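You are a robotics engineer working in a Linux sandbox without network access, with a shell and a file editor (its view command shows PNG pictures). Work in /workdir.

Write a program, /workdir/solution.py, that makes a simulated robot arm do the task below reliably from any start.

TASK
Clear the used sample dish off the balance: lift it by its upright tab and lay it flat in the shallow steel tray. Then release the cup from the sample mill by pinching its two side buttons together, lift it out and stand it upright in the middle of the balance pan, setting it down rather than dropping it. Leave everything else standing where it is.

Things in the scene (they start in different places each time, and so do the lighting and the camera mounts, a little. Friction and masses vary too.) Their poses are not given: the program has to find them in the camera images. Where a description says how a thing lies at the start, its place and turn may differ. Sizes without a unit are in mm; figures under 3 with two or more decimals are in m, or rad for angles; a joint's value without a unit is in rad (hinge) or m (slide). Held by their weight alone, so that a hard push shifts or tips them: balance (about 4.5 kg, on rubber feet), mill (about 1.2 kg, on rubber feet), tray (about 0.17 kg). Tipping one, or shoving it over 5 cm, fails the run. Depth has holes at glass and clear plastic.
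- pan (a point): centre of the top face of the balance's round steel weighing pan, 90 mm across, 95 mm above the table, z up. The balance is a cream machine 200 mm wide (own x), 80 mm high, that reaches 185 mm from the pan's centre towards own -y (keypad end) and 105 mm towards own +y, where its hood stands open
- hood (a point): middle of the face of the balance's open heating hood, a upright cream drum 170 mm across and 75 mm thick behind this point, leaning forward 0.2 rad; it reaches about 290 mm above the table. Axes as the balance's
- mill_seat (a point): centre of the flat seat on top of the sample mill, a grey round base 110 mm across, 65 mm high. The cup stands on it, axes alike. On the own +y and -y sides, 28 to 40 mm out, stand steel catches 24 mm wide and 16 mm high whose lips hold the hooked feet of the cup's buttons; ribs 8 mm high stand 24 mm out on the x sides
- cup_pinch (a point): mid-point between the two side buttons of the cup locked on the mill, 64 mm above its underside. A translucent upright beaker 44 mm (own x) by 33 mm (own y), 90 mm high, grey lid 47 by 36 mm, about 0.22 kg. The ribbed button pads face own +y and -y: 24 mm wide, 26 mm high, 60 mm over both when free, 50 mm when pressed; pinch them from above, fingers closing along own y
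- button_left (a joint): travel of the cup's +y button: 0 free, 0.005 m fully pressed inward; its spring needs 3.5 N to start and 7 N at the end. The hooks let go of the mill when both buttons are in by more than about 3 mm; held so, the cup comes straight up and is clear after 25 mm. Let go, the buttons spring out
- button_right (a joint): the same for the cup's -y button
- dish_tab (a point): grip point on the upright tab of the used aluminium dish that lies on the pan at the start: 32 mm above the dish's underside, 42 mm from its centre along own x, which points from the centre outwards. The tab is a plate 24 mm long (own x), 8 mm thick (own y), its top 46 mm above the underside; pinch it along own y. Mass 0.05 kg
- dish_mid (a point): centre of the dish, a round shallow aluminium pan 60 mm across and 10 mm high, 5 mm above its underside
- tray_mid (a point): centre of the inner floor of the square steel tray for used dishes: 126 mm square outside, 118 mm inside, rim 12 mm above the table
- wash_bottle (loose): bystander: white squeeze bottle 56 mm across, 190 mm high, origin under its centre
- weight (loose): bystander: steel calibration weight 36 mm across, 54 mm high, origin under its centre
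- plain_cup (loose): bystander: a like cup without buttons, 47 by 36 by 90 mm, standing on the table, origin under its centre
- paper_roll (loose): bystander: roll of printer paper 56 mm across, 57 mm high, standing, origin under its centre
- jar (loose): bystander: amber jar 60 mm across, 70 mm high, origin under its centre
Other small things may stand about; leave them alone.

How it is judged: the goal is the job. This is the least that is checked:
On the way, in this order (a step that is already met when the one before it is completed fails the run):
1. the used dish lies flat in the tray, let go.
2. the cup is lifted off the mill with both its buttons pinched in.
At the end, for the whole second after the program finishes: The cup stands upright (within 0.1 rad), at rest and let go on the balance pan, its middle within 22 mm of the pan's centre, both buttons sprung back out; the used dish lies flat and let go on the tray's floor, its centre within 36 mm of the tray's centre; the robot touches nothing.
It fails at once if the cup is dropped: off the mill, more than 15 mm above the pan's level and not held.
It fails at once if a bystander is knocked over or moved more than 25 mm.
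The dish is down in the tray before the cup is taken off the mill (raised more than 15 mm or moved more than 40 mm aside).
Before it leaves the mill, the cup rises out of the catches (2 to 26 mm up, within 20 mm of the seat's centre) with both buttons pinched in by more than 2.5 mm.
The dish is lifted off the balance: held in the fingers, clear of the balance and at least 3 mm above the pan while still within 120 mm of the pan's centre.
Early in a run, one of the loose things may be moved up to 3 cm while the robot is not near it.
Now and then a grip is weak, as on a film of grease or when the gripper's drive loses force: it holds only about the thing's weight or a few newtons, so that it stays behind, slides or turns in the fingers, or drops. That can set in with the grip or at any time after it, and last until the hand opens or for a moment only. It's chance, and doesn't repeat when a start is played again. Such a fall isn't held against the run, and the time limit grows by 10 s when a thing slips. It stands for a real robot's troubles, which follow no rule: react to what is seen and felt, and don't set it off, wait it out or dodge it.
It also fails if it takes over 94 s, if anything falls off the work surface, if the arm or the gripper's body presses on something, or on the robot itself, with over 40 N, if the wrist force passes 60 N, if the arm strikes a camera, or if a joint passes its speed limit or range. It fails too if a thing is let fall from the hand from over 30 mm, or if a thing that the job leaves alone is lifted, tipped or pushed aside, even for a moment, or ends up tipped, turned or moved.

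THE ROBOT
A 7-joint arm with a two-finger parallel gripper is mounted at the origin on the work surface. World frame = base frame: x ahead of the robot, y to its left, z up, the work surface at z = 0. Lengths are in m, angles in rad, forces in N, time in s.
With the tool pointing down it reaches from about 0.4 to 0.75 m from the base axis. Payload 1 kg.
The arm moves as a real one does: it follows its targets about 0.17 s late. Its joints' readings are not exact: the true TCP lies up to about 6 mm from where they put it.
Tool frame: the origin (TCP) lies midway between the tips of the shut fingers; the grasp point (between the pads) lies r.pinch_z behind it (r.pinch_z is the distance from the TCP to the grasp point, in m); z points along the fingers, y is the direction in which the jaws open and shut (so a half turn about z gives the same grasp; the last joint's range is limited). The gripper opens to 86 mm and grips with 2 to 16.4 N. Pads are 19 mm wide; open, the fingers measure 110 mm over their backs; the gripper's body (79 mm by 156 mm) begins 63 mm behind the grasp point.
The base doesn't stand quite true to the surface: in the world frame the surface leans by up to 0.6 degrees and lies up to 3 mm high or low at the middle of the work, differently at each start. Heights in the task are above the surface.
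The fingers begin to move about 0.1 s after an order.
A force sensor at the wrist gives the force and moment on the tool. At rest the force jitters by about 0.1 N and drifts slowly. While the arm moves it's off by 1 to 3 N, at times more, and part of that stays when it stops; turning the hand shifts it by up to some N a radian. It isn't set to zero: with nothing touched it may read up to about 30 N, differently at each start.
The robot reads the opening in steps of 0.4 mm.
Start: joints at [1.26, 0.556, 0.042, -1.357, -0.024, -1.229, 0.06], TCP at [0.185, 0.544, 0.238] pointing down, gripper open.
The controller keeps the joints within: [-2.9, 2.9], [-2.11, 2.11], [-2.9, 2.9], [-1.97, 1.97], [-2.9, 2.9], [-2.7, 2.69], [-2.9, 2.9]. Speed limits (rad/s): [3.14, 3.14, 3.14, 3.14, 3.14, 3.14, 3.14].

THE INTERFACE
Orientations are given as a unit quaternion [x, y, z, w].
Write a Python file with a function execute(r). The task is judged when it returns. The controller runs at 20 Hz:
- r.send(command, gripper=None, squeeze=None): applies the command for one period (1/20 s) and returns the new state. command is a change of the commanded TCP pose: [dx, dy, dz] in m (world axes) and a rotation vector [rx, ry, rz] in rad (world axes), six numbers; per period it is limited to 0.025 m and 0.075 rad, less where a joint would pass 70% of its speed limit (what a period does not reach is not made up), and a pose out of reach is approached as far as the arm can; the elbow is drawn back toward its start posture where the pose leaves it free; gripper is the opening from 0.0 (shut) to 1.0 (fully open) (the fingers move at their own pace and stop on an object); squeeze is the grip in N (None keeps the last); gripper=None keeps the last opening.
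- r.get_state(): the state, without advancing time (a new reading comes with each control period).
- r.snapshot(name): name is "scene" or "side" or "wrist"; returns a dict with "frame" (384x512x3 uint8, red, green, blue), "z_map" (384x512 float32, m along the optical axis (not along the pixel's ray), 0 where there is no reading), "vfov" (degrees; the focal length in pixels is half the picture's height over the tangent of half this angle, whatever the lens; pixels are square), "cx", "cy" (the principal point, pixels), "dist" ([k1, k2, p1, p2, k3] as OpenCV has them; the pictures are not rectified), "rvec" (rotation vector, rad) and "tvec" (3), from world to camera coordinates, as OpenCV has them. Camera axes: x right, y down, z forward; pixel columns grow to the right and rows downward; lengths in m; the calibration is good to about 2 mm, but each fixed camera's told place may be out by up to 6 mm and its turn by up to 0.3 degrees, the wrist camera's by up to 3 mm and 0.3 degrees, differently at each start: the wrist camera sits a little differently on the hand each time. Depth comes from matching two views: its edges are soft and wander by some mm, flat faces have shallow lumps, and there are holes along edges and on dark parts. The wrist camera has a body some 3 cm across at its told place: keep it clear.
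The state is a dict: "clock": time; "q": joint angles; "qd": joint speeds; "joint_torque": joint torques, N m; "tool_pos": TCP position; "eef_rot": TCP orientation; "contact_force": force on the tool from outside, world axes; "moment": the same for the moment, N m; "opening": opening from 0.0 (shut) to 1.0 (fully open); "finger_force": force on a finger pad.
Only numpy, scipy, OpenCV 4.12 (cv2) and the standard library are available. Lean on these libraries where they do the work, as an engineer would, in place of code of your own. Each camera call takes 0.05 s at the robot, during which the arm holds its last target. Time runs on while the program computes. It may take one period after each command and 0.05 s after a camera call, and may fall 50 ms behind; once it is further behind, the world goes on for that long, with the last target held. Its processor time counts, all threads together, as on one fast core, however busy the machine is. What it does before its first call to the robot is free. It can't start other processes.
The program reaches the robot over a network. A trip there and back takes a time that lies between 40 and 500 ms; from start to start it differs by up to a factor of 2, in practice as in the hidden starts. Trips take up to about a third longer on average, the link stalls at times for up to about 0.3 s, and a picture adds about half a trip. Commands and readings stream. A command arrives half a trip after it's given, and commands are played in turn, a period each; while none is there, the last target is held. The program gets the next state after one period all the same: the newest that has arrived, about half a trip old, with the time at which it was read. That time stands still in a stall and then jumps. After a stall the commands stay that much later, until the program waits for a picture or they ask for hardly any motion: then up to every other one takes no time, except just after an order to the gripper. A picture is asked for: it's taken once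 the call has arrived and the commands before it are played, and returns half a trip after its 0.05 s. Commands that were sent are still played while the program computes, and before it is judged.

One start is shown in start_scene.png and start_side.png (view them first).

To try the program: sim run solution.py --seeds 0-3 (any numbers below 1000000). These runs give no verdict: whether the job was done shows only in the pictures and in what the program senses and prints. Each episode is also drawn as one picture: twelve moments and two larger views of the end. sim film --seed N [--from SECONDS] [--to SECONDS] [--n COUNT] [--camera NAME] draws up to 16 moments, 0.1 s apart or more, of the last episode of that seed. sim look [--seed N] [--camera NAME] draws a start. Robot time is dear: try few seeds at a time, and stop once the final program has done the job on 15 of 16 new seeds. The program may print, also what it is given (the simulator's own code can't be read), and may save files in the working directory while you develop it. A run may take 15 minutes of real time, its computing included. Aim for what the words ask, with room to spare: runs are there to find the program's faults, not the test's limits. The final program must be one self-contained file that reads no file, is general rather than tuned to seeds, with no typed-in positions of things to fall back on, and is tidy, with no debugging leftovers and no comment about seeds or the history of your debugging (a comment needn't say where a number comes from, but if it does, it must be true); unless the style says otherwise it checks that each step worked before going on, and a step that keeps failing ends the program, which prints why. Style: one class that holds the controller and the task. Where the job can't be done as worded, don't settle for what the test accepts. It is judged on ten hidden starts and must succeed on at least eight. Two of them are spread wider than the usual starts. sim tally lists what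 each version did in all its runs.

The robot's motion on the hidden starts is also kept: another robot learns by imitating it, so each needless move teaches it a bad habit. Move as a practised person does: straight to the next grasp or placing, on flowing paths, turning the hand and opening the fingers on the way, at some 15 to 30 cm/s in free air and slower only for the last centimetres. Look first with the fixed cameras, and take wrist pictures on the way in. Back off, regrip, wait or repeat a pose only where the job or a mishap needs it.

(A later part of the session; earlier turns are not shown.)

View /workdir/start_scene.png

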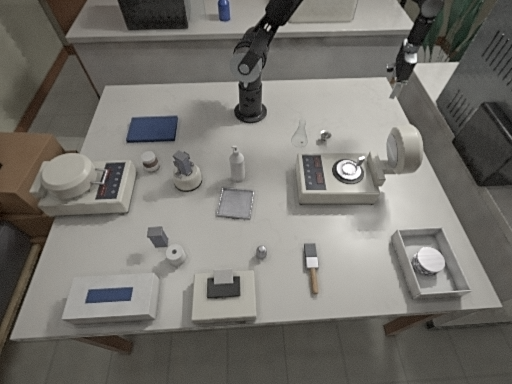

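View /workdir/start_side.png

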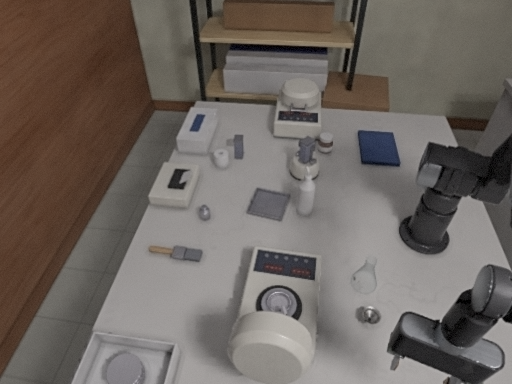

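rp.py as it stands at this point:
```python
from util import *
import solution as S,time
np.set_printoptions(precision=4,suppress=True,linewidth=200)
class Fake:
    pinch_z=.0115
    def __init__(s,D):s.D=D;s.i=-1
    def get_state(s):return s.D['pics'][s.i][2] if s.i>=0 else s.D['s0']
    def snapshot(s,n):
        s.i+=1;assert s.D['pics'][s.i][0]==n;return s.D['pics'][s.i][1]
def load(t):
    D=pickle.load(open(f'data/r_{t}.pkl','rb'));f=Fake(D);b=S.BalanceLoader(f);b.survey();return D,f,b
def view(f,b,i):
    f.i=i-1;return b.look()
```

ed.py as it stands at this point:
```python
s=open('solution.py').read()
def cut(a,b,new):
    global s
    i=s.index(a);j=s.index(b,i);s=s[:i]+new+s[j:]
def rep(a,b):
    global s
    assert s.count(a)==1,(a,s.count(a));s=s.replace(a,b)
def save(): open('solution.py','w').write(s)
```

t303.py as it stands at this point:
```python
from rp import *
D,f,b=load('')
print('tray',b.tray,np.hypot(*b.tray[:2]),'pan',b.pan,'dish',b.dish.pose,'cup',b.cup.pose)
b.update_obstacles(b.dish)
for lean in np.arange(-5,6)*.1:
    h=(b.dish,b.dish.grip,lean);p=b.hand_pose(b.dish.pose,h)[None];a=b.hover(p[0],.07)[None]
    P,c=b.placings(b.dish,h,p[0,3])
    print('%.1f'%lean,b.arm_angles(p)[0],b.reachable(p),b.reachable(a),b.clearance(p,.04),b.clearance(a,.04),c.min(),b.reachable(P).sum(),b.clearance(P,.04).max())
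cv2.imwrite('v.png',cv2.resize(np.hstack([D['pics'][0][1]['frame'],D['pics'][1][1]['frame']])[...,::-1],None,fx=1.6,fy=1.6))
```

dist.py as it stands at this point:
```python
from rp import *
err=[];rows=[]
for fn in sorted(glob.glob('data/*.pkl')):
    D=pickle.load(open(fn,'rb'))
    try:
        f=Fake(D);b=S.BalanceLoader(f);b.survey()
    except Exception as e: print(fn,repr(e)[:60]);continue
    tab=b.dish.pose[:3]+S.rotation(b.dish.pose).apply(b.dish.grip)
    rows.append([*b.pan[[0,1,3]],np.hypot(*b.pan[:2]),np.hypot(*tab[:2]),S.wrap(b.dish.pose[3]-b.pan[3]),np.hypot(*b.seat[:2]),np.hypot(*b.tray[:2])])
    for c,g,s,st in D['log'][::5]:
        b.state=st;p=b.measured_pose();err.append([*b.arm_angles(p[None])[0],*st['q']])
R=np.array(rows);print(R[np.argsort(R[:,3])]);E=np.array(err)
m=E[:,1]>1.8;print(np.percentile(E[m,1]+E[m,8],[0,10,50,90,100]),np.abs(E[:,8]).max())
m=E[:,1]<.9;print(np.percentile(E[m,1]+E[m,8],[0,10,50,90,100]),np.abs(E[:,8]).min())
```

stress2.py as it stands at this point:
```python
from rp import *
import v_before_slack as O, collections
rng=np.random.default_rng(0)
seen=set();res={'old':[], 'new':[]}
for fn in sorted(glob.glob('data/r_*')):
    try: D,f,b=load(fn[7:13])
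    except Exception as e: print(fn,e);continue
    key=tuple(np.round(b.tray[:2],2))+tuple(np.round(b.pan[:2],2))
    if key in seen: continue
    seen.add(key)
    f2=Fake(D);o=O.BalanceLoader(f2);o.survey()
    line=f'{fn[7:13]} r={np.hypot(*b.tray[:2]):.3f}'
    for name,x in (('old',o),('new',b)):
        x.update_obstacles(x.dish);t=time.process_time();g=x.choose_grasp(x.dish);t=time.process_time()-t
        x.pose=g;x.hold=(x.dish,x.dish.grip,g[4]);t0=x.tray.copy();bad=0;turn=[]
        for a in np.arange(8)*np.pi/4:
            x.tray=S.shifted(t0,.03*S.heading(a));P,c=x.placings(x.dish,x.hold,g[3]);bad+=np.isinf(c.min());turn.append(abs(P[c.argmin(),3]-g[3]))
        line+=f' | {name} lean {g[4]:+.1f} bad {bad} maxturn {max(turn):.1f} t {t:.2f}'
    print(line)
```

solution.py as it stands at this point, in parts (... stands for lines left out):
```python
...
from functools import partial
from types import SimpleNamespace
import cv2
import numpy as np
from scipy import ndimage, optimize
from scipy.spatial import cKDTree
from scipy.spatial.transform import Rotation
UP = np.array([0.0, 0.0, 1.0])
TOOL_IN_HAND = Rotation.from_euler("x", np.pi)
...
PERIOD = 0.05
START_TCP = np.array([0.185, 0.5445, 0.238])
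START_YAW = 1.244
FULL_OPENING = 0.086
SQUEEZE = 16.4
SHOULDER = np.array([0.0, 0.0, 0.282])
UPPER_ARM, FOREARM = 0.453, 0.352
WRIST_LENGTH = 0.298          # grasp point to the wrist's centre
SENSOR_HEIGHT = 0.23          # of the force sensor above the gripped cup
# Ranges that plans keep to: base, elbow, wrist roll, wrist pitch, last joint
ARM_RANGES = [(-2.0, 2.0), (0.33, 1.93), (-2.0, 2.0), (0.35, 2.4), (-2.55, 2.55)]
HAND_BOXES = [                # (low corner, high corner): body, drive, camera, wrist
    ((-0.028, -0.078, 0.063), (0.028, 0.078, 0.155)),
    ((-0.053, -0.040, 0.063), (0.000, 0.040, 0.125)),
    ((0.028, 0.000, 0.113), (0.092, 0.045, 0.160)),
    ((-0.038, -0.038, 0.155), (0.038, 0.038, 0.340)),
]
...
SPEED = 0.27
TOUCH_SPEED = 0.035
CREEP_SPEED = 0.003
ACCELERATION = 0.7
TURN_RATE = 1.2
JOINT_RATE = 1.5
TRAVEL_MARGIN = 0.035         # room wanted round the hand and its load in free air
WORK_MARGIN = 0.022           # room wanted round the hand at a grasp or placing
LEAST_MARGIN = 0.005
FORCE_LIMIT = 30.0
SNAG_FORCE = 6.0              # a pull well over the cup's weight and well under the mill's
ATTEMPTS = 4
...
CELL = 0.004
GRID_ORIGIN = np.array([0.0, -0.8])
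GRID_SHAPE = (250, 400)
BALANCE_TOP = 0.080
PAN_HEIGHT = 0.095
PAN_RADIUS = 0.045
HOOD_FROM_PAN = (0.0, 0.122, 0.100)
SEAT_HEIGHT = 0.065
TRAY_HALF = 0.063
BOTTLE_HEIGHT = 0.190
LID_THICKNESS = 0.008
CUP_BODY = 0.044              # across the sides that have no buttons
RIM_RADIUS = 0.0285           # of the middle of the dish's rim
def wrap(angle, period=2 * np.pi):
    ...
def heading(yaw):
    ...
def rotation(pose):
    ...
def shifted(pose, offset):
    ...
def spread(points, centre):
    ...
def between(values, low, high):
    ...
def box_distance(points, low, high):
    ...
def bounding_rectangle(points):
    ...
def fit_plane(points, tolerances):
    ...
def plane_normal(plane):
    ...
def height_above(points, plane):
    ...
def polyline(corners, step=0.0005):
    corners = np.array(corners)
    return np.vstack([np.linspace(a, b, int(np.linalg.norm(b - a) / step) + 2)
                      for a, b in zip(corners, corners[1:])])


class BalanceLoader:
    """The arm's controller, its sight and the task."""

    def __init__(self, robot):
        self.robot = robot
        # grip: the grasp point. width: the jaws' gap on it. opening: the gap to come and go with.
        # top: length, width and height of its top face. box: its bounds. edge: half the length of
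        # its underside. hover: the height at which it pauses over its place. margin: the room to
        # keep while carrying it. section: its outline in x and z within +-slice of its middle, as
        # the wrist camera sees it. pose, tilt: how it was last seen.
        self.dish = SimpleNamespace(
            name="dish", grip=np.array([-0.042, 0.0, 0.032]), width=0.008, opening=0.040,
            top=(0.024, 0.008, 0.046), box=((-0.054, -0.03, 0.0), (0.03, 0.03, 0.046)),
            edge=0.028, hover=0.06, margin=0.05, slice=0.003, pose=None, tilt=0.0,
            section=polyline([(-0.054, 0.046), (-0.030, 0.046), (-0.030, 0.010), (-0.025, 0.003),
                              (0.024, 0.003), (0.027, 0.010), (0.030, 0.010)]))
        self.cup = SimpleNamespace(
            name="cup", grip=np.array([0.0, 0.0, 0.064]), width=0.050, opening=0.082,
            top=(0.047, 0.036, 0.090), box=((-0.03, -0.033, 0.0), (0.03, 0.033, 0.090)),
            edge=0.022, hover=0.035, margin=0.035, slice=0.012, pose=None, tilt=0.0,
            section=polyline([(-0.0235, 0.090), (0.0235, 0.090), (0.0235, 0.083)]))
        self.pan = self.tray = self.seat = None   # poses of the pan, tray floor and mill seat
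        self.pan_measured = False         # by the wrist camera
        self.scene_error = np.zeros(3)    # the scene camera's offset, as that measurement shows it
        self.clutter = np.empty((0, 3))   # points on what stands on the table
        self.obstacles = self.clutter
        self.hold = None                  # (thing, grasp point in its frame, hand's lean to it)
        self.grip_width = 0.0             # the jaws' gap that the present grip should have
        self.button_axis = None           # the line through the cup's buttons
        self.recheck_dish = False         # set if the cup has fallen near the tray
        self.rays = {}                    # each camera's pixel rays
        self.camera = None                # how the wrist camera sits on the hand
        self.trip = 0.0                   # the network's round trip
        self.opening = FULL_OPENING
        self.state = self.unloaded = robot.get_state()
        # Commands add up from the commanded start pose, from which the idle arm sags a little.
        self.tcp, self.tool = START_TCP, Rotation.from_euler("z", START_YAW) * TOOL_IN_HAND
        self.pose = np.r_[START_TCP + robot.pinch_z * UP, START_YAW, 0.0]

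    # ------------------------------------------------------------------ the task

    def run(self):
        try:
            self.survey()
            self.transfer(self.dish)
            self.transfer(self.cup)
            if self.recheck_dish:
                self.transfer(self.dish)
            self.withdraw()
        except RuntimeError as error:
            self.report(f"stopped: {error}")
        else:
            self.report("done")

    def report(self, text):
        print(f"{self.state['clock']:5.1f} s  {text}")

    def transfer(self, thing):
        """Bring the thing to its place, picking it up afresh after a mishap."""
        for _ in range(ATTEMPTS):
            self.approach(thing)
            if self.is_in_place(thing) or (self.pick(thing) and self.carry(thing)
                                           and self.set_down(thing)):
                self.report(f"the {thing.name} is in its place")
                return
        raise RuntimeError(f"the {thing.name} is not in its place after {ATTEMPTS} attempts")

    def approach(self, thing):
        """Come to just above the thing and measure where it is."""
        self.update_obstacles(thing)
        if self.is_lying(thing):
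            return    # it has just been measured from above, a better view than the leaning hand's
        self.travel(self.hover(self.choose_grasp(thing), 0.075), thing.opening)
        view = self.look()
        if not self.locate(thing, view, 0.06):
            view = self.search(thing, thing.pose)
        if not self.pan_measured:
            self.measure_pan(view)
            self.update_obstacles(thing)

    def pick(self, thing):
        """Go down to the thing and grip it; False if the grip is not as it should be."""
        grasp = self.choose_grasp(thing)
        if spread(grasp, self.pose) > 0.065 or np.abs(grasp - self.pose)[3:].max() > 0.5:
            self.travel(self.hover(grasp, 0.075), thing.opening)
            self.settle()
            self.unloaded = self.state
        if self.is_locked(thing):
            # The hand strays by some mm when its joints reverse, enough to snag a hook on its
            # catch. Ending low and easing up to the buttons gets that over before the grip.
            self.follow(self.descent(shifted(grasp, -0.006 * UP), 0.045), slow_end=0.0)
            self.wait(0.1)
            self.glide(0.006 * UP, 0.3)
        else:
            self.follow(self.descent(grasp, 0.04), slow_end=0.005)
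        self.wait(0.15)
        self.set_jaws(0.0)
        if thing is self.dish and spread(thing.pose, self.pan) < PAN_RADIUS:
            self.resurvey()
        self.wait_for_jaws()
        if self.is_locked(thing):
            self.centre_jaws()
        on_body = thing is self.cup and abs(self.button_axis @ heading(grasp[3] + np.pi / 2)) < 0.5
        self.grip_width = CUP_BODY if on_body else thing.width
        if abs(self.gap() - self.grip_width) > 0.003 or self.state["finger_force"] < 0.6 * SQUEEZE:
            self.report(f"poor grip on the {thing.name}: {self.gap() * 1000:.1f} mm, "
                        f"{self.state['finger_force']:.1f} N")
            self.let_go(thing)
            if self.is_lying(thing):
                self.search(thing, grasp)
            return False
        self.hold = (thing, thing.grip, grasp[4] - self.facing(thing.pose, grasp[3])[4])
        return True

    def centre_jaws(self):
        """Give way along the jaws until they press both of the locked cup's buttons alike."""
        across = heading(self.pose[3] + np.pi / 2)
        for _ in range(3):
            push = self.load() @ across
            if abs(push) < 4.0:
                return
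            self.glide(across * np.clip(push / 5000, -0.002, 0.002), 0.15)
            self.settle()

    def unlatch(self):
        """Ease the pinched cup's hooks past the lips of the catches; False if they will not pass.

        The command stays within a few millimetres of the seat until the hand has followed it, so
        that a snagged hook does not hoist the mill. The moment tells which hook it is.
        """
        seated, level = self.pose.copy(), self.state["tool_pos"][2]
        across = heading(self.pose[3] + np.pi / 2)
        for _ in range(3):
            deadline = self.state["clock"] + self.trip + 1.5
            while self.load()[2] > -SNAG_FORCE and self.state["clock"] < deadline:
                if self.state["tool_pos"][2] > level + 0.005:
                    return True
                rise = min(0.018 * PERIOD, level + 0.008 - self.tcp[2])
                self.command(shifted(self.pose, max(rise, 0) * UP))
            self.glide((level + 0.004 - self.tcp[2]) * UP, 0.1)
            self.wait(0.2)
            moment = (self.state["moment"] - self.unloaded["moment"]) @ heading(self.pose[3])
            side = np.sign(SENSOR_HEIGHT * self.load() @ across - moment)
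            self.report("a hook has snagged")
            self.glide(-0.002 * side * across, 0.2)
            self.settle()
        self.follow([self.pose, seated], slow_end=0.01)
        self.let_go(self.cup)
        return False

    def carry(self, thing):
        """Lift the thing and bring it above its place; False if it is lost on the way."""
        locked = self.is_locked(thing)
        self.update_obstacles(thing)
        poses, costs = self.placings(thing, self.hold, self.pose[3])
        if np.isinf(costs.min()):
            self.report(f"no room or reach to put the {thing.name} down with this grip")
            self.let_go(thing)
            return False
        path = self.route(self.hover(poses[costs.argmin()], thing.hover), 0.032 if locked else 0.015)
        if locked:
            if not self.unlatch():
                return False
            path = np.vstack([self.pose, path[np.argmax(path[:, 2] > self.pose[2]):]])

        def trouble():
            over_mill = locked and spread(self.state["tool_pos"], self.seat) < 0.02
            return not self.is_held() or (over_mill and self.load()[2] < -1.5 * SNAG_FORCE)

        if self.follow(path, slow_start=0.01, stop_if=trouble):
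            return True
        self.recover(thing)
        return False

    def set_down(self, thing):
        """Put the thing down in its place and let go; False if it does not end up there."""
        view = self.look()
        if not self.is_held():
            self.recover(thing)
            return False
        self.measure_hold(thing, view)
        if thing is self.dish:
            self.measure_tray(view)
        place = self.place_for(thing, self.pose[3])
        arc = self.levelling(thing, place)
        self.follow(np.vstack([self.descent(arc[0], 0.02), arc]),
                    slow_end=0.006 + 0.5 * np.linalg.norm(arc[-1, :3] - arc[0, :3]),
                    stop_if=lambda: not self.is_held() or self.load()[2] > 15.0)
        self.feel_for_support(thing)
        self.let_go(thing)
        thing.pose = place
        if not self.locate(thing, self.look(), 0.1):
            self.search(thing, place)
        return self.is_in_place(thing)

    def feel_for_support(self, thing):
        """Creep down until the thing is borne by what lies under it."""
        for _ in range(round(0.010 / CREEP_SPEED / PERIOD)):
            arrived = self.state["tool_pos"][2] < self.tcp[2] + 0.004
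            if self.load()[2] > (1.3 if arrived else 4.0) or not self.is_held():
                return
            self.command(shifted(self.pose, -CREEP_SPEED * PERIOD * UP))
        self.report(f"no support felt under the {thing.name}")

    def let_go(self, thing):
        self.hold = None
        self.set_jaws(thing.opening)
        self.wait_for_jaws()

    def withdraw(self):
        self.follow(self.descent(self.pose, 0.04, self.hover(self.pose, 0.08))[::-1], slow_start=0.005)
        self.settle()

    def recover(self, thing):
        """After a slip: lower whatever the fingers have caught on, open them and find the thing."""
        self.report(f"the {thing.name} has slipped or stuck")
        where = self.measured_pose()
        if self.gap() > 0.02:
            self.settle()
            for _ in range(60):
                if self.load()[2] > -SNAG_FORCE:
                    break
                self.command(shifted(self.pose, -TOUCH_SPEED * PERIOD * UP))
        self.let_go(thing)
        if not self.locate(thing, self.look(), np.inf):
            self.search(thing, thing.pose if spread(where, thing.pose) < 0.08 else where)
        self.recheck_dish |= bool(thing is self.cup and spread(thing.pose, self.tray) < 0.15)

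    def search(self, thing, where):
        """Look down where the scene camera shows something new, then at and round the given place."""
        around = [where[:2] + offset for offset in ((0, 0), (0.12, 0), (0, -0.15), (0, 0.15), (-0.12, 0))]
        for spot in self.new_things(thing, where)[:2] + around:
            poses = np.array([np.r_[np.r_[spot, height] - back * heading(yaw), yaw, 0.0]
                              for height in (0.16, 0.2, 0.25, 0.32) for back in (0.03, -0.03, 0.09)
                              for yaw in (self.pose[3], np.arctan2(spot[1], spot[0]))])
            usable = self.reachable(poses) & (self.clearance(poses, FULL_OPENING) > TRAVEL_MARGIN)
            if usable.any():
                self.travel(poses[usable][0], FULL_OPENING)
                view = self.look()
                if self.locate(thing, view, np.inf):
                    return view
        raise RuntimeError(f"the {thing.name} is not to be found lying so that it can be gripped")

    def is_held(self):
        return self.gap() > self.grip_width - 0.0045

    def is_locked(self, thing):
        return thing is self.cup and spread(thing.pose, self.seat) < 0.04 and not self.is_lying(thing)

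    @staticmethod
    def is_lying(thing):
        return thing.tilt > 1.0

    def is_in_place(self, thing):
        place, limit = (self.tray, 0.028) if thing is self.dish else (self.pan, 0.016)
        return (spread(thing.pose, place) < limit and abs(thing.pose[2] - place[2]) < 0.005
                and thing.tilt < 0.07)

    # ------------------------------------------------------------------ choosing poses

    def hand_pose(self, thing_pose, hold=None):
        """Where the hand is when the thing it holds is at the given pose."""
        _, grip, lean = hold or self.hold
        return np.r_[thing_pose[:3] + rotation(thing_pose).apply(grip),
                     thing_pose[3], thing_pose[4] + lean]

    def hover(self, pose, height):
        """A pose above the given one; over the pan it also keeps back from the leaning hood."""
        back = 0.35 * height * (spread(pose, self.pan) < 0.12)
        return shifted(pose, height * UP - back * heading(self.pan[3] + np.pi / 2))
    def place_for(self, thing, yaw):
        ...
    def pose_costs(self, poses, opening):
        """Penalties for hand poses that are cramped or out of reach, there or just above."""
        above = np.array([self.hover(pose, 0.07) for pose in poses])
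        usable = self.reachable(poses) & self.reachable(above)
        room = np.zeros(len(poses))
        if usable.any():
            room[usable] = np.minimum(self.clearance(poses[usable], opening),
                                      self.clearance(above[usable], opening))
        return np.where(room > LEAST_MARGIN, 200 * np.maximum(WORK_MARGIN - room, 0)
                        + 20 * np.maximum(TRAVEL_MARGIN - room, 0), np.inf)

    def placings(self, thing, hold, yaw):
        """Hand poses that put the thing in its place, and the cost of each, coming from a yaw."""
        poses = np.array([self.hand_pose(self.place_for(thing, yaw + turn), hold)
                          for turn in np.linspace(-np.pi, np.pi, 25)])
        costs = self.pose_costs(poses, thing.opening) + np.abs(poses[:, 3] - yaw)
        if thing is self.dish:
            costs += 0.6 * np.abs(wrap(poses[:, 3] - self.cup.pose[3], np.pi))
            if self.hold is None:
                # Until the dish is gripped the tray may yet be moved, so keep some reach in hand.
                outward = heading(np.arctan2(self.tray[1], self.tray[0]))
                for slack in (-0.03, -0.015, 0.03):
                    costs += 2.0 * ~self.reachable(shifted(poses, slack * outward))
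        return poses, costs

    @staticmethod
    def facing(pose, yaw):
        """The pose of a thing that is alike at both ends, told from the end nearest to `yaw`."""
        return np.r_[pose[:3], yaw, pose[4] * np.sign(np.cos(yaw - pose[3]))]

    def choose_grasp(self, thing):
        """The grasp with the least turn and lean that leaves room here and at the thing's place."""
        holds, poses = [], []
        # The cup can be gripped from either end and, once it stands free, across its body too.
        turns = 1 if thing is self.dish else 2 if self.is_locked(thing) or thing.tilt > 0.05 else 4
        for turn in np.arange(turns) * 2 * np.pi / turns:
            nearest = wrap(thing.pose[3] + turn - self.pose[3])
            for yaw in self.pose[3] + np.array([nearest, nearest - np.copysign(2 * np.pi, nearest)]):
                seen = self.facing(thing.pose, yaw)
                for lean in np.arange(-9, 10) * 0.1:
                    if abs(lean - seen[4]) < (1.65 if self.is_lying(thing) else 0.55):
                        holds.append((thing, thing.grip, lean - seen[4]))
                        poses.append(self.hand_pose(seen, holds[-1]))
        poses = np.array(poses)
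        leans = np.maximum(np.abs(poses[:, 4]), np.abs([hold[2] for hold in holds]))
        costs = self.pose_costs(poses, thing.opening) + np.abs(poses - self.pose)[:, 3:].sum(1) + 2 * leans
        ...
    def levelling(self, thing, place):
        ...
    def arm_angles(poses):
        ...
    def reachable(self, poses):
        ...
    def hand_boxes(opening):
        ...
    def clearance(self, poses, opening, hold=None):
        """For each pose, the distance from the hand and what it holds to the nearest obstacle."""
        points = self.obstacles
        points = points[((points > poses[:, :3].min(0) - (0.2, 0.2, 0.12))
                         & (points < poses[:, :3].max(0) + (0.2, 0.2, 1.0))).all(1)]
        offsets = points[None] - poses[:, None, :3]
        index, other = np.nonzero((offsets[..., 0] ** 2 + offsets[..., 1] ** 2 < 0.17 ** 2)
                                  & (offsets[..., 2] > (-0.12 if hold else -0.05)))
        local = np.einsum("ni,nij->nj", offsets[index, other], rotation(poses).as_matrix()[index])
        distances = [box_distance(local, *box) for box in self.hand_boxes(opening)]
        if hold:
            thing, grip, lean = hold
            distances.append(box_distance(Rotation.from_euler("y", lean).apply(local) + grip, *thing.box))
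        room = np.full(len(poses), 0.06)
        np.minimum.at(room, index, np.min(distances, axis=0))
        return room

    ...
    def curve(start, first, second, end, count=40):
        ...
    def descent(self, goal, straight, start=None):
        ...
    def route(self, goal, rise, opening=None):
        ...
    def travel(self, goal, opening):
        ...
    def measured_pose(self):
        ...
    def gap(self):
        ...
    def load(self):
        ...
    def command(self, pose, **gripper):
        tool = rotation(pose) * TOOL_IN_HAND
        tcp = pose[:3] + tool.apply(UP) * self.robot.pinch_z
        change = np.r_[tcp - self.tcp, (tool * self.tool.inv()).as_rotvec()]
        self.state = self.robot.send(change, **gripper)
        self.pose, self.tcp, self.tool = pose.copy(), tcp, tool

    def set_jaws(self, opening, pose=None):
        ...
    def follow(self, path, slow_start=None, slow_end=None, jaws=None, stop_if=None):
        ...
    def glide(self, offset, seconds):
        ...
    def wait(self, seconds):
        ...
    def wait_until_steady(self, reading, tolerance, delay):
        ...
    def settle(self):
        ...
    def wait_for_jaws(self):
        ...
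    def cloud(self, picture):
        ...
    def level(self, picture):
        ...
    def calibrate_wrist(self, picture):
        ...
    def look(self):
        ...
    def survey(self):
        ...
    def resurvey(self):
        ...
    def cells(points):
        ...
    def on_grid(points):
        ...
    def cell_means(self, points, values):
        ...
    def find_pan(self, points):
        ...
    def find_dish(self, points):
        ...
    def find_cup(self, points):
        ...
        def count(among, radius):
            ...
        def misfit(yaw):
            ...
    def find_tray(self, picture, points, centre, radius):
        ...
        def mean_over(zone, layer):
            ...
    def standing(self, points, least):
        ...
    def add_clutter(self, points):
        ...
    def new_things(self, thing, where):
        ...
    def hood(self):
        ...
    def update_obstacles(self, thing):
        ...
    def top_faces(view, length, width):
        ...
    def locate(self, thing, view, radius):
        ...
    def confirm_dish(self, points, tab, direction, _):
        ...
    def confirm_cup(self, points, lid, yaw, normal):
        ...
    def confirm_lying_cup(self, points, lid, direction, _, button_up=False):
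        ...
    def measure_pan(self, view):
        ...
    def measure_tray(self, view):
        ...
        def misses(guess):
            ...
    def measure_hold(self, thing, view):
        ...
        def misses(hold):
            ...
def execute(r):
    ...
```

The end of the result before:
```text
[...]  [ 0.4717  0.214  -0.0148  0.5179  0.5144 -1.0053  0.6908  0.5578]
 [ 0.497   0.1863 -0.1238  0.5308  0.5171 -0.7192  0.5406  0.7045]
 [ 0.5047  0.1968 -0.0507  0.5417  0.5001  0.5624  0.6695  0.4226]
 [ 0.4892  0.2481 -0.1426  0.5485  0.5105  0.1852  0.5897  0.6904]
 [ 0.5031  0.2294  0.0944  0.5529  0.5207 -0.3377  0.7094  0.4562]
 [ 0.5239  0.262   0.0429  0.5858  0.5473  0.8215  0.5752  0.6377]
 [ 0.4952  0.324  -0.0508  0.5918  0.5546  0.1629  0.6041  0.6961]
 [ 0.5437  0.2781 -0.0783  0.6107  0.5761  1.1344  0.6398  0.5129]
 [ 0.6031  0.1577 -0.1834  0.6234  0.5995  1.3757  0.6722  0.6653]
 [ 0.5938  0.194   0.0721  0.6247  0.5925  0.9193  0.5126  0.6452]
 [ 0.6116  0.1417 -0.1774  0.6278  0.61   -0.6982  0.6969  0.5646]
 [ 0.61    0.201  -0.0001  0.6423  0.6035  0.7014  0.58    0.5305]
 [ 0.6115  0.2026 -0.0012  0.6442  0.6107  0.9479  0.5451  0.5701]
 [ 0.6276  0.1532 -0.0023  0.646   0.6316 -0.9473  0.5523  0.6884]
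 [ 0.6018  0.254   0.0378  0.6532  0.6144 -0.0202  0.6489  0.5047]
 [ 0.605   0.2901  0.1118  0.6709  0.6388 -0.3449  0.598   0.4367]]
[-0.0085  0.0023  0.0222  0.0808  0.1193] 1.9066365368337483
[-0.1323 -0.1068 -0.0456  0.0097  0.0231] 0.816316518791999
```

```bash
cd /workdir && cat > dist.py <<'E'
from rp import *
D=pickle.load(open('data/p_1799219214848.pkl','rb'));print(type(D), list(D.keys()) if hasattr(D,'keys') else len(D))
err=[]
for fn in sorted(glob.glob('data/r_*.pkl')):
    D=pickle.load(open(fn,'rb'));f=Fake(D);b=S.BalanceLoader(f)
    for c,g,s,st in D['log'][::3]:
        if np.abs(st['qd']).max()>.05: continue
        b.state=st;p=b.measured_pose();err.append([*b.arm_angles(p[None])[0],*st['q'],p[2],p[4]])
E=np.array(err);E=E[E[:,1]>1.7]
print(np.unique(np.round(E[:,[1,8,3,10,7,9,12,13]],2),axis=0))
E
python3 dist.py; ls *.py; grep -n "def \|0.453\|link" kin*.py fk*.py 2>/dev/null | head -30
```

```text
<class 'dict'> ['scene', 'side', 'wrist', 's']
[[ 1.7  -1.73  0.85 -0.84  0.06 -0.04  0.13  0.  ]
 [ 1.7  -1.72  0.85 -0.85  0.05 -0.04  0.13  0.  ]
 [ 1.7  -1.72  0.85 -0.84  0.06 -0.04  0.13 -0.  ]
 [ 1.7  -1.72  0.86 -0.85  0.05 -0.03  0.13  0.  ]
 [ 1.7  -1.7   0.85 -0.85 -0.02  0.01  0.13  0.  ]
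 [ 1.7  -1.69  0.86 -0.86 -0.02  0.02  0.13 -0.  ]
 [ 1.71 -1.74  0.84 -0.83  0.1  -0.08  0.12  0.  ]
 [ 1.71 -1.73  0.85 -0.84  0.07 -0.05  0.13  0.  ]
 [ 1.71 -1.73  0.85 -0.84  0.08 -0.06  0.13  0.  ]
 [ 1.71 -1.7   0.85 -0.86 -0.02  0.02  0.13 -0.  ]
 [ 1.71 -1.61  1.22 -1.28 -0.34  0.36  0.2   0.3 ]
 [ 1.71 -1.6   1.22 -1.28 -0.34  0.35  0.2   0.3 ]
 [ 1.73 -1.73  0.66 -0.66  0.07  0.15  0.04 -0.14]
 [ 1.73 -1.73  0.67 -0.67  0.07  0.15  0.04 -0.14]
 [ 1.73 -1.69  0.84 -0.85 -0.16  0.12  0.13  0.  ]
 [ 1.74 -1.74  0.66 -0.67  0.08  0.14  0.04 -0.14]
 [ 1.74 -1.74  0.67 -0.67  0.08  0.14  0.04 -0.14]
 [ 1.74 -1.74  0.67 -0.67  0.08  0.14  0.05 -0.14]
 [ 1.74 -1.74  0.67 -0.67  0.09  0.12  0.04 -0.14]
 [ 1.74 -1.74  0.67 -0.67  0.09  0.13  0.04 -0.14]
 [ 1.74 -1.73  0.66 -0.67  0.06  0.15  0.04 -0.14]
 [ 1.74 -1.73  0.66 -0.67  0.07  0.14  0.04 -0.14]
 [ 1.74 -1.73  0.66 -0.67  0.07  0.15  0.04 -0.14]
 [ 1.74 -1.73  1.07 -1.07 -0.06  0.02  0.24  0.02]
 [ 1.76 -1.71  0.98 -0.99 -0.2   0.11  0.2  -0.  ]
 [ 1.76 -1.7   0.98 -0.99 -0.2   0.11  0.2  -0.  ]
 [ 1.77 -1.73  1.01 -1.   -0.18 -0.01  0.1   0.3 ]
 [ 1.77 -1.73  1.01 -0.99 -0.18 -0.01  0.1   0.3 ]
 [ 1.78 -1.76  0.74 -0.75 -0.08  0.07  0.1   0.  ]
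 [ 1.78 -1.76  0.75 -0.75 -0.09  0.07  0.1   0.  ]
 [ 1.78 -1.76  1.01 -1.   -0.12 -0.02  0.1   0.29]
 [ 1.79 -1.77  1.   -0.99 -0.12 -0.02  0.1   0.3 ]
 [ 1.79 -1.76  0.87 -0.86 -0.15 -0.02  0.03  0.3 ]
 [ 1.79 -1.76  0.87 -0.86 -0.15 -0.01  0.03  0.3 ]
 [ 1.79 -1.76  0.88 -0.87 -0.16 -0.01  0.04  0.3 ]
 [ 1.79 -1.76  0.88 -0.86 -0.16 -0.01  0.04  0.3 ]
 [ 1.79 -1.76  0.88 -0.86 -0.15 -0.02  0.03  0.3 ]
 [ 1.79 -1.76  0.88 -0.86 -0.15 -0.01  0.04  0.3 ]
 [ 1.8  -1.79  0.89 -0.88 -0.11 -0.02  0.04  0.31]
 [ 1.8  -1.78  0.89 -0.88 -0.11 -0.02  0.04  0.31]
 [ 1.8  -1.78  0.89 -0.88 -0.1  -0.02  0.04  0.31]
 [ 1.81 -1.82  0.94 -0.93  0.02 -0.01  0.19 -0.  ]
 [ 1.81 -1.79  0.89 -0.88 -0.11 -0.02  0.04  0.31]
 [ 1.81 -1.77  0.8  -0.81 -0.12  0.09  0.13 -0.  ]
 [ 1.81 -1.73  1.01 -1.07 -0.19  0.35  0.13  0.3 ]
 [ 1.81 -1.72  1.01 -1.07 -0.2   0.35  0.13  0.3 ]
 [ 1.81 -1.72  1.01 -1.07 -0.19  0.35  0.13  0.3 ]
 [ 1.83 -1.81  0.59 -0.6  -0.08  0.08  0.03  0.01]
 [ 1.83 -1.8   0.59 -0.6  -0.08  0.08  0.03  0.01]
 [ 1.83 -1.8   0.59 -0.6  -0.07  0.08  0.03  0.  ]
 [ 1.84 -1.84  0.85 -0.85 -0.04  0.02  0.16  0.01]
 [ 1.84 -1.84  0.86 -0.86 -0.03  0.01  0.16  0.02]
 [ 1.84 -1.84  0.86 -0.86 -0.02  0.01  0.16  0.02]
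 [ 1.84 -1.84  0.86 -0.86 -0.01  0.01  0.16  0.02]
 [ 1.85 -1.85  0.86 -0.86 -0.01  0.    0.16  0.02]
 [ 1.85 -1.84  0.86 -0.85 -0.03  0.02  0.16  0.02]
 [ 1.88 -1.88  0.7  -0.69 -0.04  0.03  0.1  -0.  ]
 [ 1.88 -1.87  0.7  -0.7  -0.04  0.03  0.1  -0.  ]
 [ 1.88 -1.86  0.99 -0.95 -0.2  -0.13  0.1   0.4 ]
 [ 1.89 -1.88  0.69 -0.69 -0.04  0.04  0.1  -0.  ]
 [ 1.9  -1.88  0.86 -0.82 -0.19 -0.12  0.03  0.41]
 [ 1.9  -1.88  0.87 -0.82 -0.19 -0.12  0.03  0.41]
 [ 1.9  -1.87  0.87 -0.82 -0.19 -0.12  0.03  0.41]
 [ 1.92 -1.9   0.55 -0.56 -0.07  0.06  0.04  0.01]
 [ 1.92 -1.9   0.55 -0.56 -0.07  0.06  0.04  0.02]
 [ 1.92 -1.9   0.56 -0.56 -0.07  0.06  0.04  0.02]]
base.py
dev.py
dist.py
e.py
ed.py
exp.py
inj.py
inj2.py
kin.py
lg.py
lift.py
off.py
off2.py
off3.py
paths.py
probe.py
rec.py
rp.py
solution.py
stress.py
stress2.py
t1.py
t10.py
t11.py
t2.py
t223.py
t3.py
t303.py
t4.py
t5.py
t6.py
t7.py
t8.py
t9.py
util.py
v1.py
v2.py
v3.py
v4.py
v5.py
v6.py
v7.py
v_before_slack.py
```

```bash
cd /workdir && cat >> rp.py <<'E'
def loadp(fn):
    P=pickle.load(open(fn,'rb'))
    if 'pics' in P: D=P
    else:
        s=P['s'];D=dict(s0=s,log=[],pics=[(n,P[n],s,0) for n in('scene','side','wrist')])
    f=Fake(D);b=S.BalanceLoader(f);b.survey();return D,f,b
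E
cat > dist.py <<'E'
from rp import *
rows=[]
for fn in sorted(glob.glob('data/*.pkl')):
    try: D,f,b=loadp(fn)
    except Exception as e: print(fn,repr(e)[:60]);continue
    tab=b.dish.pose[:3]+S.rotation(b.dish.pose).apply(b.dish.grip)
    rows.append([*b.pan[[0,1,3]],np.hypot(*b.pan[:2]),np.hypot(*tab[:2]),S.wrap(b.dish.pose[3]-b.pan[3]),*b.seat[:2],np.hypot(*b.seat[:2]),*b.tray[:2],np.hypot(*b.tray[:2])])
R=np.array(rows);print(np.percentile(R,[0,5,50,95,100],axis=0).round(3));print(np.sort(R[:,4])[:8])
E
python3 dist.py
```

```text
data/p_1799215726393.pkl TypeError('list indices must be integers or slices, not str'
data/p_1799215727538.pkl TypeError('list indices must be integers or slices, not str'
data/p_1799215759768.pkl TypeError('list indices must be integers or slices, not str'
data/p_1799215760178.pkl TypeError('list indices must be integers or slices, not str'
data/p_1799215760619.pkl TypeError('list indices must be integers or slices, not str'
data/p_1799215760968.pkl TypeError('list indices must be integers or slices, not str'
data/p_1799215771211.pkl TypeError('list indices must be integers or slices, not str'
data/p_1799215771230.pkl TypeError('list indices must be integers or slices, not str'
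data/p_1799219138595.pkl TypeError('list indices must be integers or slices, not str'
data/p_1799219138729.pkl TypeError('list indices must be integers or slices, not str'
data/p_1799219139027.pkl TypeError('list indices must be integers or slices, not str'
data/p_1799219139262.pkl TypeError('list indices must be integers or slices, not str'
data/p_1799219153627.pkl TypeError('list indices must be integers or slices, not str'
data/p_1799219154723.pkl TypeError('list indices must be integers or slices, not str'
data/p_1799219155117.pkl TypeError('list indices must be integers or slices, not str'
data/p_1799219155524.pkl TypeError('list indices must be integers or slices, not str'
data/p_1799219170062.pkl TypeError('list indices must be integers or slices, not str'
data/p_1799219170310.pkl TypeError('list indices must be integers or slices, not str'
data/p_1799219171440.pkl TypeError('list indices must be integers or slices, not str'
data/p_1799219171628.pkl TypeError('list indices must be integers or slices, not str'
data/p_1799219187437.pkl TypeError('list indices must be integers or slices, not str'
data/p_1799219188630.pkl TypeError('list indices must be integers or slices, not str'
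data/p_1799219188865.pkl TypeError('list indices must be integers or slices, not str'
data/p_1799219189315.pkl TypeError('list indices must be integers or slices, not str'
data/p_1799219203200.pkl TypeError('list indices must be integers or slices, not str'
data/p_1799219203596.pkl TypeError('list indices must be integers or slices, not str'
data/p_1799219203915.pkl TypeError('list indices must be integers or slices, not str'
data/p_1799219204082.pkl TypeError('list indices must be integers or slices, not str'
data/p_1799219214573.pkl TypeError('list indices must be integers or slices, not str'
data/p_1799219214674.pkl TypeError('list indices must be integers or slices, not str'
data/p_1799219214815.pkl TypeError('list indices must be integers or slices, not str'
data/p_1799219214848.pkl TypeError('list indices must be integers or slices, not str'
[[ 0.417  0.103 -0.183  0.433  0.427 -1.14   0.383 -0.391  0.513  0.33  -0.37   0.423]
 [ 0.442  0.113 -0.178  0.454  0.431 -1.019  0.408 -0.388  0.518  0.359 -0.338  0.435]
 [ 0.524  0.201 -0.002  0.592  0.555  0.163  0.551 -0.174  0.598  0.518 -0.238  0.598]
 [ 0.613  0.293  0.115  0.655  0.632  1.158  0.696 -0.075  0.706  0.69  -0.051  0.697]
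 [ 0.628  0.324  0.148  0.671  0.639  1.376  0.699 -0.041  0.709  0.694 -0.022  0.704]]
[0.4268 0.4311 0.4784 0.5001 0.5105 0.5144 0.5171 0.5207]
```

```bash
cd /workdir && cat probe.py; sed -i "s/s=P\['s'\];/s=P['s'][0];/" rp.py; python3 dist.py
```

```text
import pickle,time,numpy as np
def execute(r):
    out={}
    s=r.get_state(); print(s, r.pinch_z, [a for a in dir(r) if not a.startswith('_')])
    for n in ['scene','side','wrist']:
        d=r.snapshot(n); out.setdefault(n,[]).append(d); print(n,r.get_state()['clock'],{k:v for k,v in d.items() if k not in('frame','z_map')})
    out['s']=r.get_state()
    pickle.dump(out,open('/workdir/data/p_%d.pkl'%(time.time()*1000),'wb'))
data/p_1799215726393.pkl KeyError(0)
data/p_1799215727538.pkl KeyError(0)
data/p_1799215759768.pkl KeyError(0)
data/p_1799215760178.pkl KeyError(0)
data/p_1799215760619.pkl KeyError(0)
data/p_1799215760968.pkl KeyError(0)
data/p_1799215771211.pkl KeyError(0)
data/p_1799215771230.pkl KeyError(0)
data/p_1799219138595.pkl KeyError(0)
data/p_1799219138729.pkl KeyError(0)
data/p_1799219139027.pkl KeyError(0)
data/p_1799219139262.pkl KeyError(0)
data/p_1799219153627.pkl KeyError(0)
data/p_1799219154723.pkl KeyError(0)
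data/p_1799219155117.pkl KeyError(0)
data/p_1799219155524.pkl KeyError(0)
data/p_1799219170062.pkl KeyError(0)
data/p_1799219170310.pkl KeyError(0)
data/p_1799219171440.pkl KeyError(0)
data/p_1799219171628.pkl KeyError(0)
data/p_1799219187437.pkl KeyError(0)
data/p_1799219188630.pkl KeyError(0)
data/p_1799219188865.pkl KeyError(0)
data/p_1799219189315.pkl KeyError(0)
data/p_1799219203200.pkl KeyError(0)
data/p_1799219203596.pkl KeyError(0)
data/p_1799219203915.pkl KeyError(0)
data/p_1799219204082.pkl KeyError(0)
data/p_1799219214573.pkl KeyError(0)
data/p_1799219214674.pkl KeyError(0)
data/p_1799219214815.pkl KeyError(0)
data/p_1799219214848.pkl KeyError(0)
[[ 0.417  0.103 -0.183  0.433  0.427 -1.14   0.383 -0.391  0.513  0.33  -0.37   0.423]
 [ 0.442  0.113 -0.178  0.454  0.431 -1.019  0.408 -0.388  0.518  0.359 -0.338  0.435]
 [ 0.524  0.201 -0.002  0.592  0.555  0.163  0.551 -0.174  0.598  0.518 -0.238  0.598]
 [ 0.613  0.293  0.115  0.655  0.632  1.158  0.696 -0.075  0.706  0.69  -0.051  0.697]
 [ 0.628  0.324  0.148  0.671  0.639  1.376  0.699 -0.041  0.709  0.694 -0.022  0.704]]
[0.4268 0.4311 0.4784 0.5001 0.5105 0.5144 0.5171 0.5207]
```

```bash
cd /workdir && sed -i "s/s=P\['s'\]\[0\];/s=P['s'];/; s/(n,P\[n\],s,0)/(n,P[n][0],s,0)/" rp.py; python3 dist.py
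```

```text
[[ 0.417  0.103 -0.203  0.433  0.427 -1.206  0.383 -0.391  0.478  0.322 -0.37   0.423]
 [ 0.455  0.118 -0.177  0.485  0.455 -1.155  0.426 -0.37   0.503  0.346 -0.362  0.437]
 [ 0.562  0.203 -0.     0.611  0.583  0.129  0.572 -0.186  0.604  0.518 -0.238  0.598]
 [ 0.634  0.312  0.165  0.665  0.638  1.088  0.692 -0.065  0.707  0.692 -0.114  0.704]
 [ 0.653  0.331  0.184  0.671  0.655  1.376  0.715 -0.041  0.72   0.694 -0.022  0.709]]
[0.4268 0.4284 0.4311 0.4784 0.4784 0.5001 0.5001 0.5105]
```

```bash
cd /workdir && cp solution.py v_before_roll.py && cat > e.py <<'E'
from ed import *
rep('''SENSOR_HEIGHT = 0.23 ''','''FOLDED_SPAN = 0.472           # shoulder to wrist with the elbow close to its stop
SENSOR_HEIGHT = 0.23 ''')
rep('''        return np.where(room > LEAST_MARGIN, 200 * np.maximum(WORK_MARGIN - room, 0)
                        + 20 * np.maximum(TRAVEL_MARGIN - room, 0), np.inf)
''','''        costs = 200 * np.maximum(WORK_MARGIN - room, 0) + 20 * np.maximum(TRAVEL_MARGIN - room, 0)
        return np.where(room > LEAST_MARGIN, costs + 25 * np.abs(self.hand_roll(poses)), np.inf)
''')
rep('''    @staticmethod
    def arm_angles(poses):
        """Rough base, elbow and three wrist joint angles for each pose, with the elbow up."""
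        hands = rotation(poses)
''','''    @staticmethod
    def hand_roll(poses):
        """The slight roll away from the base that keeps the elbow off its stop; mostly none."""
        hands = rotation(poses)
        wrist = poses[..., :3] + hands.apply(WRIST_LENGTH * UP) - SHOULDER
        span = np.linalg.norm(wrist, axis=-1)
        outward = hands.apply(wrist, inverse=True)[..., 1] / span
        return np.clip(-1.25 * outward * np.maximum(FOLDED_SPAN - span, 0) / WRIST_LENGTH, -0.2, 0.2)

    def hand_rotation(self, poses):
        return rotation(poses) * Rotation.from_rotvec(np.multiply.outer(self.hand_roll(poses), (1, 0, 0)))

    def arm_angles(self, poses):
        """Rough base, elbow and three wrist joint angles for each pose, with the elbow up."""
        hands = self.hand_rotation(poses)
''')
rep('''        local = np.einsum("ni,nij->nj", offsets[index, other], rotation(poses).as_matrix()[index])
''','''        hands = self.hand_rotation(poses).as_matrix()
        local = np.einsum("ni,nij->nj", offsets[index, other], hands[index])
''')
rep("        tool = rotation(pose) * TOOL_IN_HAND\n","        tool = self.hand_rotation(pose) * TOOL_IN_HAND\n")
rep('''                    costs += 2.0 * ~self.reachable(shifted(poses, slack * outward))
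''','''                    moved = shifted(poses, slack * outward)
                    costs += np.where(self.reachable(moved), 10 * np.abs(self.hand_roll(moved)), 2.0)
''')
save()
E
python3 e.py; python3 t303.py; sed -i 's/v_before_slack/v_before_roll/; s/x.update_obstacles(x.dish);t=time.process_time();g=/x.update_obstacles(x.dish);t=time.process_time()\n        try: g=x.choose_grasp(x.dish)\n        except RuntimeError: line+=" | "+name+" FAIL";continue\n        g=/' stress2.py; sed -i "s/glob.glob('data\/r_\*')/glob.glob('data\/*.pkl')/; s/load(fn\[7:13\])/loadp(fn)/; s/{name} lean {g\[4\]:+.1f}/{name} lean {g[4]:+.1f} roll {b.hand_roll(g):+.2f} {b.hand_roll(P[c.argmin()]):+.2f}/" stress2.py; python3 stress2.py
```

```text
tray [ 0.47  -0.37   0.003  0.     0.   ] 0.5981638571495272 pan [ 0.4174  0.1137  0.095  -0.078   0.    ] dish [ 0.4174  0.1137  0.095  -1.2183  0.    ] cup [ 0.6992 -0.0951  0.065   0.8727  0.    ]
-0.5 [ 0.6788  1.91   -0.5863  0.9466  2.3167] [ True] [ True] [0.] [0.] 0.8398245693841144 13 0.052243893981415684
-0.4 [ 0.6193  1.9086 -0.4856  0.903   2.1882] [ True] [ True] [0.] [0.] 0.7351048142644546 12 0.06
-0.3 [ 0.5574  1.9071 -0.3746  0.8674  2.0481] [ True] [ True] [0.] [0.0037] 0.7351048142644546 15 0.06
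-0.2 [ 0.4935  1.9058 -0.2548  0.8411  1.8982] [ True] [ True] [0.] [0.0106] 0.6303850591447948 19 0.06
-0.1 [ 0.4284  1.9048 -0.1286  0.8251  1.7411] [ True] [ True] [0.] [0.0195] 0.6303850591447948 19 0.06
0.0 [0.3627 1.9043 0.001  0.82   1.5803] [ True] [ True] [0.006] [0.0268] 0.6303850591447948 19 0.06
0.1 [0.2971 1.9044 0.1304 0.8258 1.4196] [ True] [ True] [0.016] [0.0336] 0.6303850591447948 20 0.06
0.2 [0.2322 1.9051 0.2561 0.8424 1.2628] [ True] [ True] [0.0214] [0.04] 0.6303850591447948 21 0.06
0.3 [0.1686 1.9063 0.3752 0.8689 1.1131] [ True] [ True] [0.0204] [0.0463] 0.6303850591447948 21 0.05529070888706279
0.4 [0.1068 1.9077 0.4855 0.9044 0.973 ] [ True] [ True] [0.02] [0.0529] 0.6303850591447948 20 0.056035350556590355
0.5 [0.0476 1.9092 0.5859 0.9477 0.8441] [ True] [ True] [0.02] [0.06] 0.8712240513864036 19 0.055254707029121615
179921 r=0.566 | old lean +0.0 roll +0.00 +0.00 bad 0 maxturn 1.0 t 0.13 | new lean +0.0 roll +0.00 +0.00 bad 0 maxturn 1.0 t 0.09
179921 r=0.480 | old lean +0.2 roll -0.00 -0.00 bad 0 maxturn 0.0 t 0.17 | new lean +0.2 roll -0.00 -0.00 bad 0 maxturn 0.0 t 0.10
179921 r=0.592 | old lean +0.2 roll -0.00 -0.00 bad 0 maxturn 0.3 t 0.17 | new lean +0.2 roll -0.00 -0.00 bad 0 maxturn 0.3 t 0.07
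179921 r=0.621 | old lean +0.0 roll -0.00 +0.00 bad 0 maxturn 0.0 t 0.15 | new lean +0.0 roll -0.00 +0.00 bad 0 maxturn 0.0 t 0.09
179921 r=0.655 | old lean +0.0 roll -0.00 +0.00 bad 0 maxturn 0.8 t 0.20 | new lean +0.0 roll -0.00 +0.00 bad 0 maxturn 0.8 t 0.16
179921 r=0.658 | old lean +0.0 roll +0.00 +0.00 bad 0 maxturn 1.3 t 0.23 | new lean +0.0 roll +0.00 +0.00 bad 0 maxturn 1.3 t 0.15
179921 r=0.672 | old lean +0.0 roll +0.00 -0.00 bad 0 maxturn 2.9 t 0.27 | new lean +0.0 roll +0.00 -0.00 bad 0 maxturn 2.9 t 0.17
179921 r=0.519 | old lean +0.3 roll -0.00 -0.00 bad 0 maxturn 0.0 t 0.18 | new lean +0.3 roll -0.00 -0.00 bad 0 maxturn 0.0 t 0.14
179921 r=0.634 | old lean +0.0 roll +0.00 -0.00 bad 0 maxturn 1.3 t 0.25 | new lean +0.0 roll +0.00 -0.00 bad 0 maxturn 1.3 t 0.19
179921 r=0.507 | old lean +0.2 roll -0.00 -0.00 bad 0 maxturn 0.0 t 0.19 | new lean +0.2 roll -0.00 -0.00 bad 0 maxturn 0.0 t 0.11
179921 r=0.638 | old lean +0.0 roll +0.00 +0.00 bad 0 maxturn 0.0 t 0.14 | new lean +0.0 roll +0.00 +0.00 bad 0 maxturn 0.0 t 0.06
179921 r=0.690 | old lean +0.2 roll -0.00 -0.00 bad 0 maxturn 0.0 t 0.15 | new lean +0.2 roll -0.00 -0.00 bad 0 maxturn 0.0 t 0.06
179921 r=0.622 | old lean +0.0 roll -0.00 +0.00 bad 0 maxturn 0.0 t 0.21 | new lean +0.0 roll -0.00 +0.00 bad 0 maxturn 0.0 t 0.07
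179921 r=0.497 | old lean +0.1 roll -0.00 +0.00 bad 0 maxturn 0.0 t 0.16 | new lean +0.2 roll -0.00 +0.00 bad 0 maxturn 0.0 t 0.08
179921 r=0.493 | old lean +0.0 roll +0.00 +0.00 bad 0 maxturn 0.5 t 0.13 | new lean +0.0 roll +0.00 +0.00 bad 0 maxturn 0.8 t 0.13
179921 r=0.704 | old lean +0.3 roll -0.00 -0.00 bad 0 maxturn 0.3 t 0.16 | new lean +0.3 roll -0.00 -0.00 bad 0 maxturn 0.3 t 0.07
179921 r=0.565 | old lean +0.3 roll -0.00 -0.00 bad 0 maxturn 0.0 t 0.20 | new lean +0.3 roll -0.00 -0.00 bad 0 maxturn 0.0 t 0.13
179921 r=0.592 | old lean +0.2 roll -0.00 -0.00 bad 0 maxturn 0.0 t 0.15 | new lean +0.2 roll -0.00 -0.00 bad 0 maxturn 0.0 t 0.08
179921 r=0.686 | old lean +0.2 roll -0.00 -0.00 bad 0 maxturn 0.3 t 0.16 | new lean +0.2 roll -0.00 -0.00 bad 0 maxturn 0.3 t 0.10
179921 r=0.623 | old lean +0.0 roll +0.00 +0.00 bad 0 maxturn 0.3 t 0.08 | new lean +0.0 roll +0.00 +0.00 bad 0 maxturn 0.3 t 0.10
179921 r=0.437 | old lean +0.4 roll -0.00 +0.00 bad 0 maxturn 0.0 t 0.08 | new lean +0.4 roll -0.00 +0.00 bad 0 maxturn 0.0 t 0.11
179921 r=0.707 | old lean +0.0 roll -0.00 +0.00 bad 0 maxturn 0.0 t 0.12 | new lean +0.0 roll -0.00 +0.00 bad 0 maxturn 0.0 t 0.07
179921 r=0.709 | old lean +0.0 roll +0.00 +0.00 bad 0 maxturn 0.0 t 0.13 | new lean +0.0 roll +0.00 +0.00 bad 0 maxturn 0.0 t 0.07
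179921 r=0.509 | old lean +0.0 roll -0.00 +0.00 bad 0 maxturn 0.3 t 0.21 | new lean +0.0 roll -0.00 +0.00 bad 0 maxturn 0.3 t 0.13
179921 r=0.473 | old lean +0.3 roll -0.00 +0.00 bad 0 maxturn 1.6 t 0.15 | new lean +0.3 roll -0.00 +0.00 bad 0 maxturn 1.6 t 0.08
179921 r=0.541 | old lean +0.0 roll +0.00 +0.00 bad 0 maxturn 1.0 t 0.15 | new lean +0.0 roll +0.00 +0.00 bad 0 maxturn 1.0 t 0.05
179921 r=0.487 | old lean +0.0 roll +0.00 +0.00 bad 0 maxturn 1.3 t 0.17 | new lean +0.0 roll +0.00 +0.00 bad 0 maxturn 1.3 t 0.09
179921 r=0.619 | old lean +0.0 roll -0.00 +0.00 bad 0 maxturn 0.3 t 0.20 | new lean +0.0 roll -0.00 +0.00 bad 0 maxturn 0.3 t 0.14
179921 r=0.628 | old lean +0.0 roll +0.00 +0.00 bad 0 maxturn 2.9 t 0.16 | new lean +0.0 roll +0.00 +0.00 bad 0 maxturn 2.9 t 0.14
179921 r=0.701 | old lean +0.0 roll +0.00 +0.00 bad 0 maxturn 0.5 t 0.23 | new lean +0.0 roll +0.00 +0.00 bad 0 maxturn 0.5 t 0.14
179921 r=0.457 | old lean -0.1 roll -0.00 +0.00 bad 0 maxturn 1.6 t 0.27 | new lean -0.1 roll -0.00 +0.00 bad 0 maxturn 1.6 t 0.29
179921 r=0.423 | old lean +0.4 roll +0.00 +0.00 bad 0 maxturn 1.6 t 0.24 | new lean +0.4 roll +0.00 +0.00 bad 0 maxturn 1.6 t 0.22
008655 r=0.456 | old lean +0.3 roll -0.00 +0.00 bad 0 maxturn 1.8 t 0.16 | new lean +0.3 roll -0.00 +0.00 bad 0 maxturn 1.6 t 0.09
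011970 r=0.688 | old lean +0.2 roll -0.00 -0.00 bad 0 maxturn 0.0 t 0.17 | new lean +0.2 roll -0.00 -0.00 bad 0 maxturn 0.0 t 0.11
024105 r=0.690 | old lean +0.0 roll -0.00 +0.00 bad 0 maxturn 0.0 t 0.14 | new lean +0.0 roll -0.00 +0.00 bad 0 maxturn 0.0 t 0.06
029102 r=0.677 | old lean +0.3 roll -0.00 +0.00 bad 0 maxturn 0.8 t 0.24 | new lean +0.3 roll -0.00 +0.00 bad 0 maxturn 0.8 t 0.18
051940 r=0.530 | old lean +0.0 roll +0.00 +0.00 bad 0 maxturn 0.3 t 0.16 | new lean +0.0 roll +0.00 +0.00 bad 0 maxturn 0.3 t 0.07
066594 r=0.696 | old lean +0.0 roll -0.00 +0.00 bad 0 maxturn 0.0 t 0.13 | new lean +0.0 roll -0.00 +0.00 bad 0 maxturn 0.0 t 0.06
074500 r=0.645 | old lean +0.0 roll +0.00 +0.00 bad 0 maxturn 1.0 t 0.17 | new lean +0.0 roll +0.00 +0.00 bad 0 maxturn 1.0 t 0.07
075973 r=0.598 | old FAIL | new lean +0.2 roll -0.07 -0.00 bad 0 maxturn 0.0 t 0.21
089343 r=0.570 | old lean +0.0 roll +0.00 +0.00 bad 0 maxturn 0.3 t 0.12 | new lean +0.0 roll +0.00 +0.00 bad 0 maxturn 0.3 t 0.07
120588 r=0.558 | old lean +0.2 roll -0.00 -0.00 bad 0 maxturn 0.0 t 0.17 | new lean +0.2 roll -0.00 -0.00 bad 0 maxturn 0.0 t 0.10
125313 r=0.513 | old lean +0.0 roll +0.00 +0.00 bad 0 maxturn 0.0 t 0.13 | new lean +0.0 roll +0.00 +0.00 bad 0 maxturn 0.0 t 0.06
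128671 r=0.505 | old lean +0.1 roll -0.00 +0.00 bad 0 maxturn 0.5 t 0.25 | new lean +0.1 roll -0.00 +0.00 bad 0 maxturn 0.5 t 0.16
145531 r=0.665 | old lean +0.0 roll +0.00 +0.00 bad 0 maxturn 0.0 t 0.13 | new lean +0.0 roll +0.00 +0.00 bad 0 maxturn 0.0 t 0.06
```

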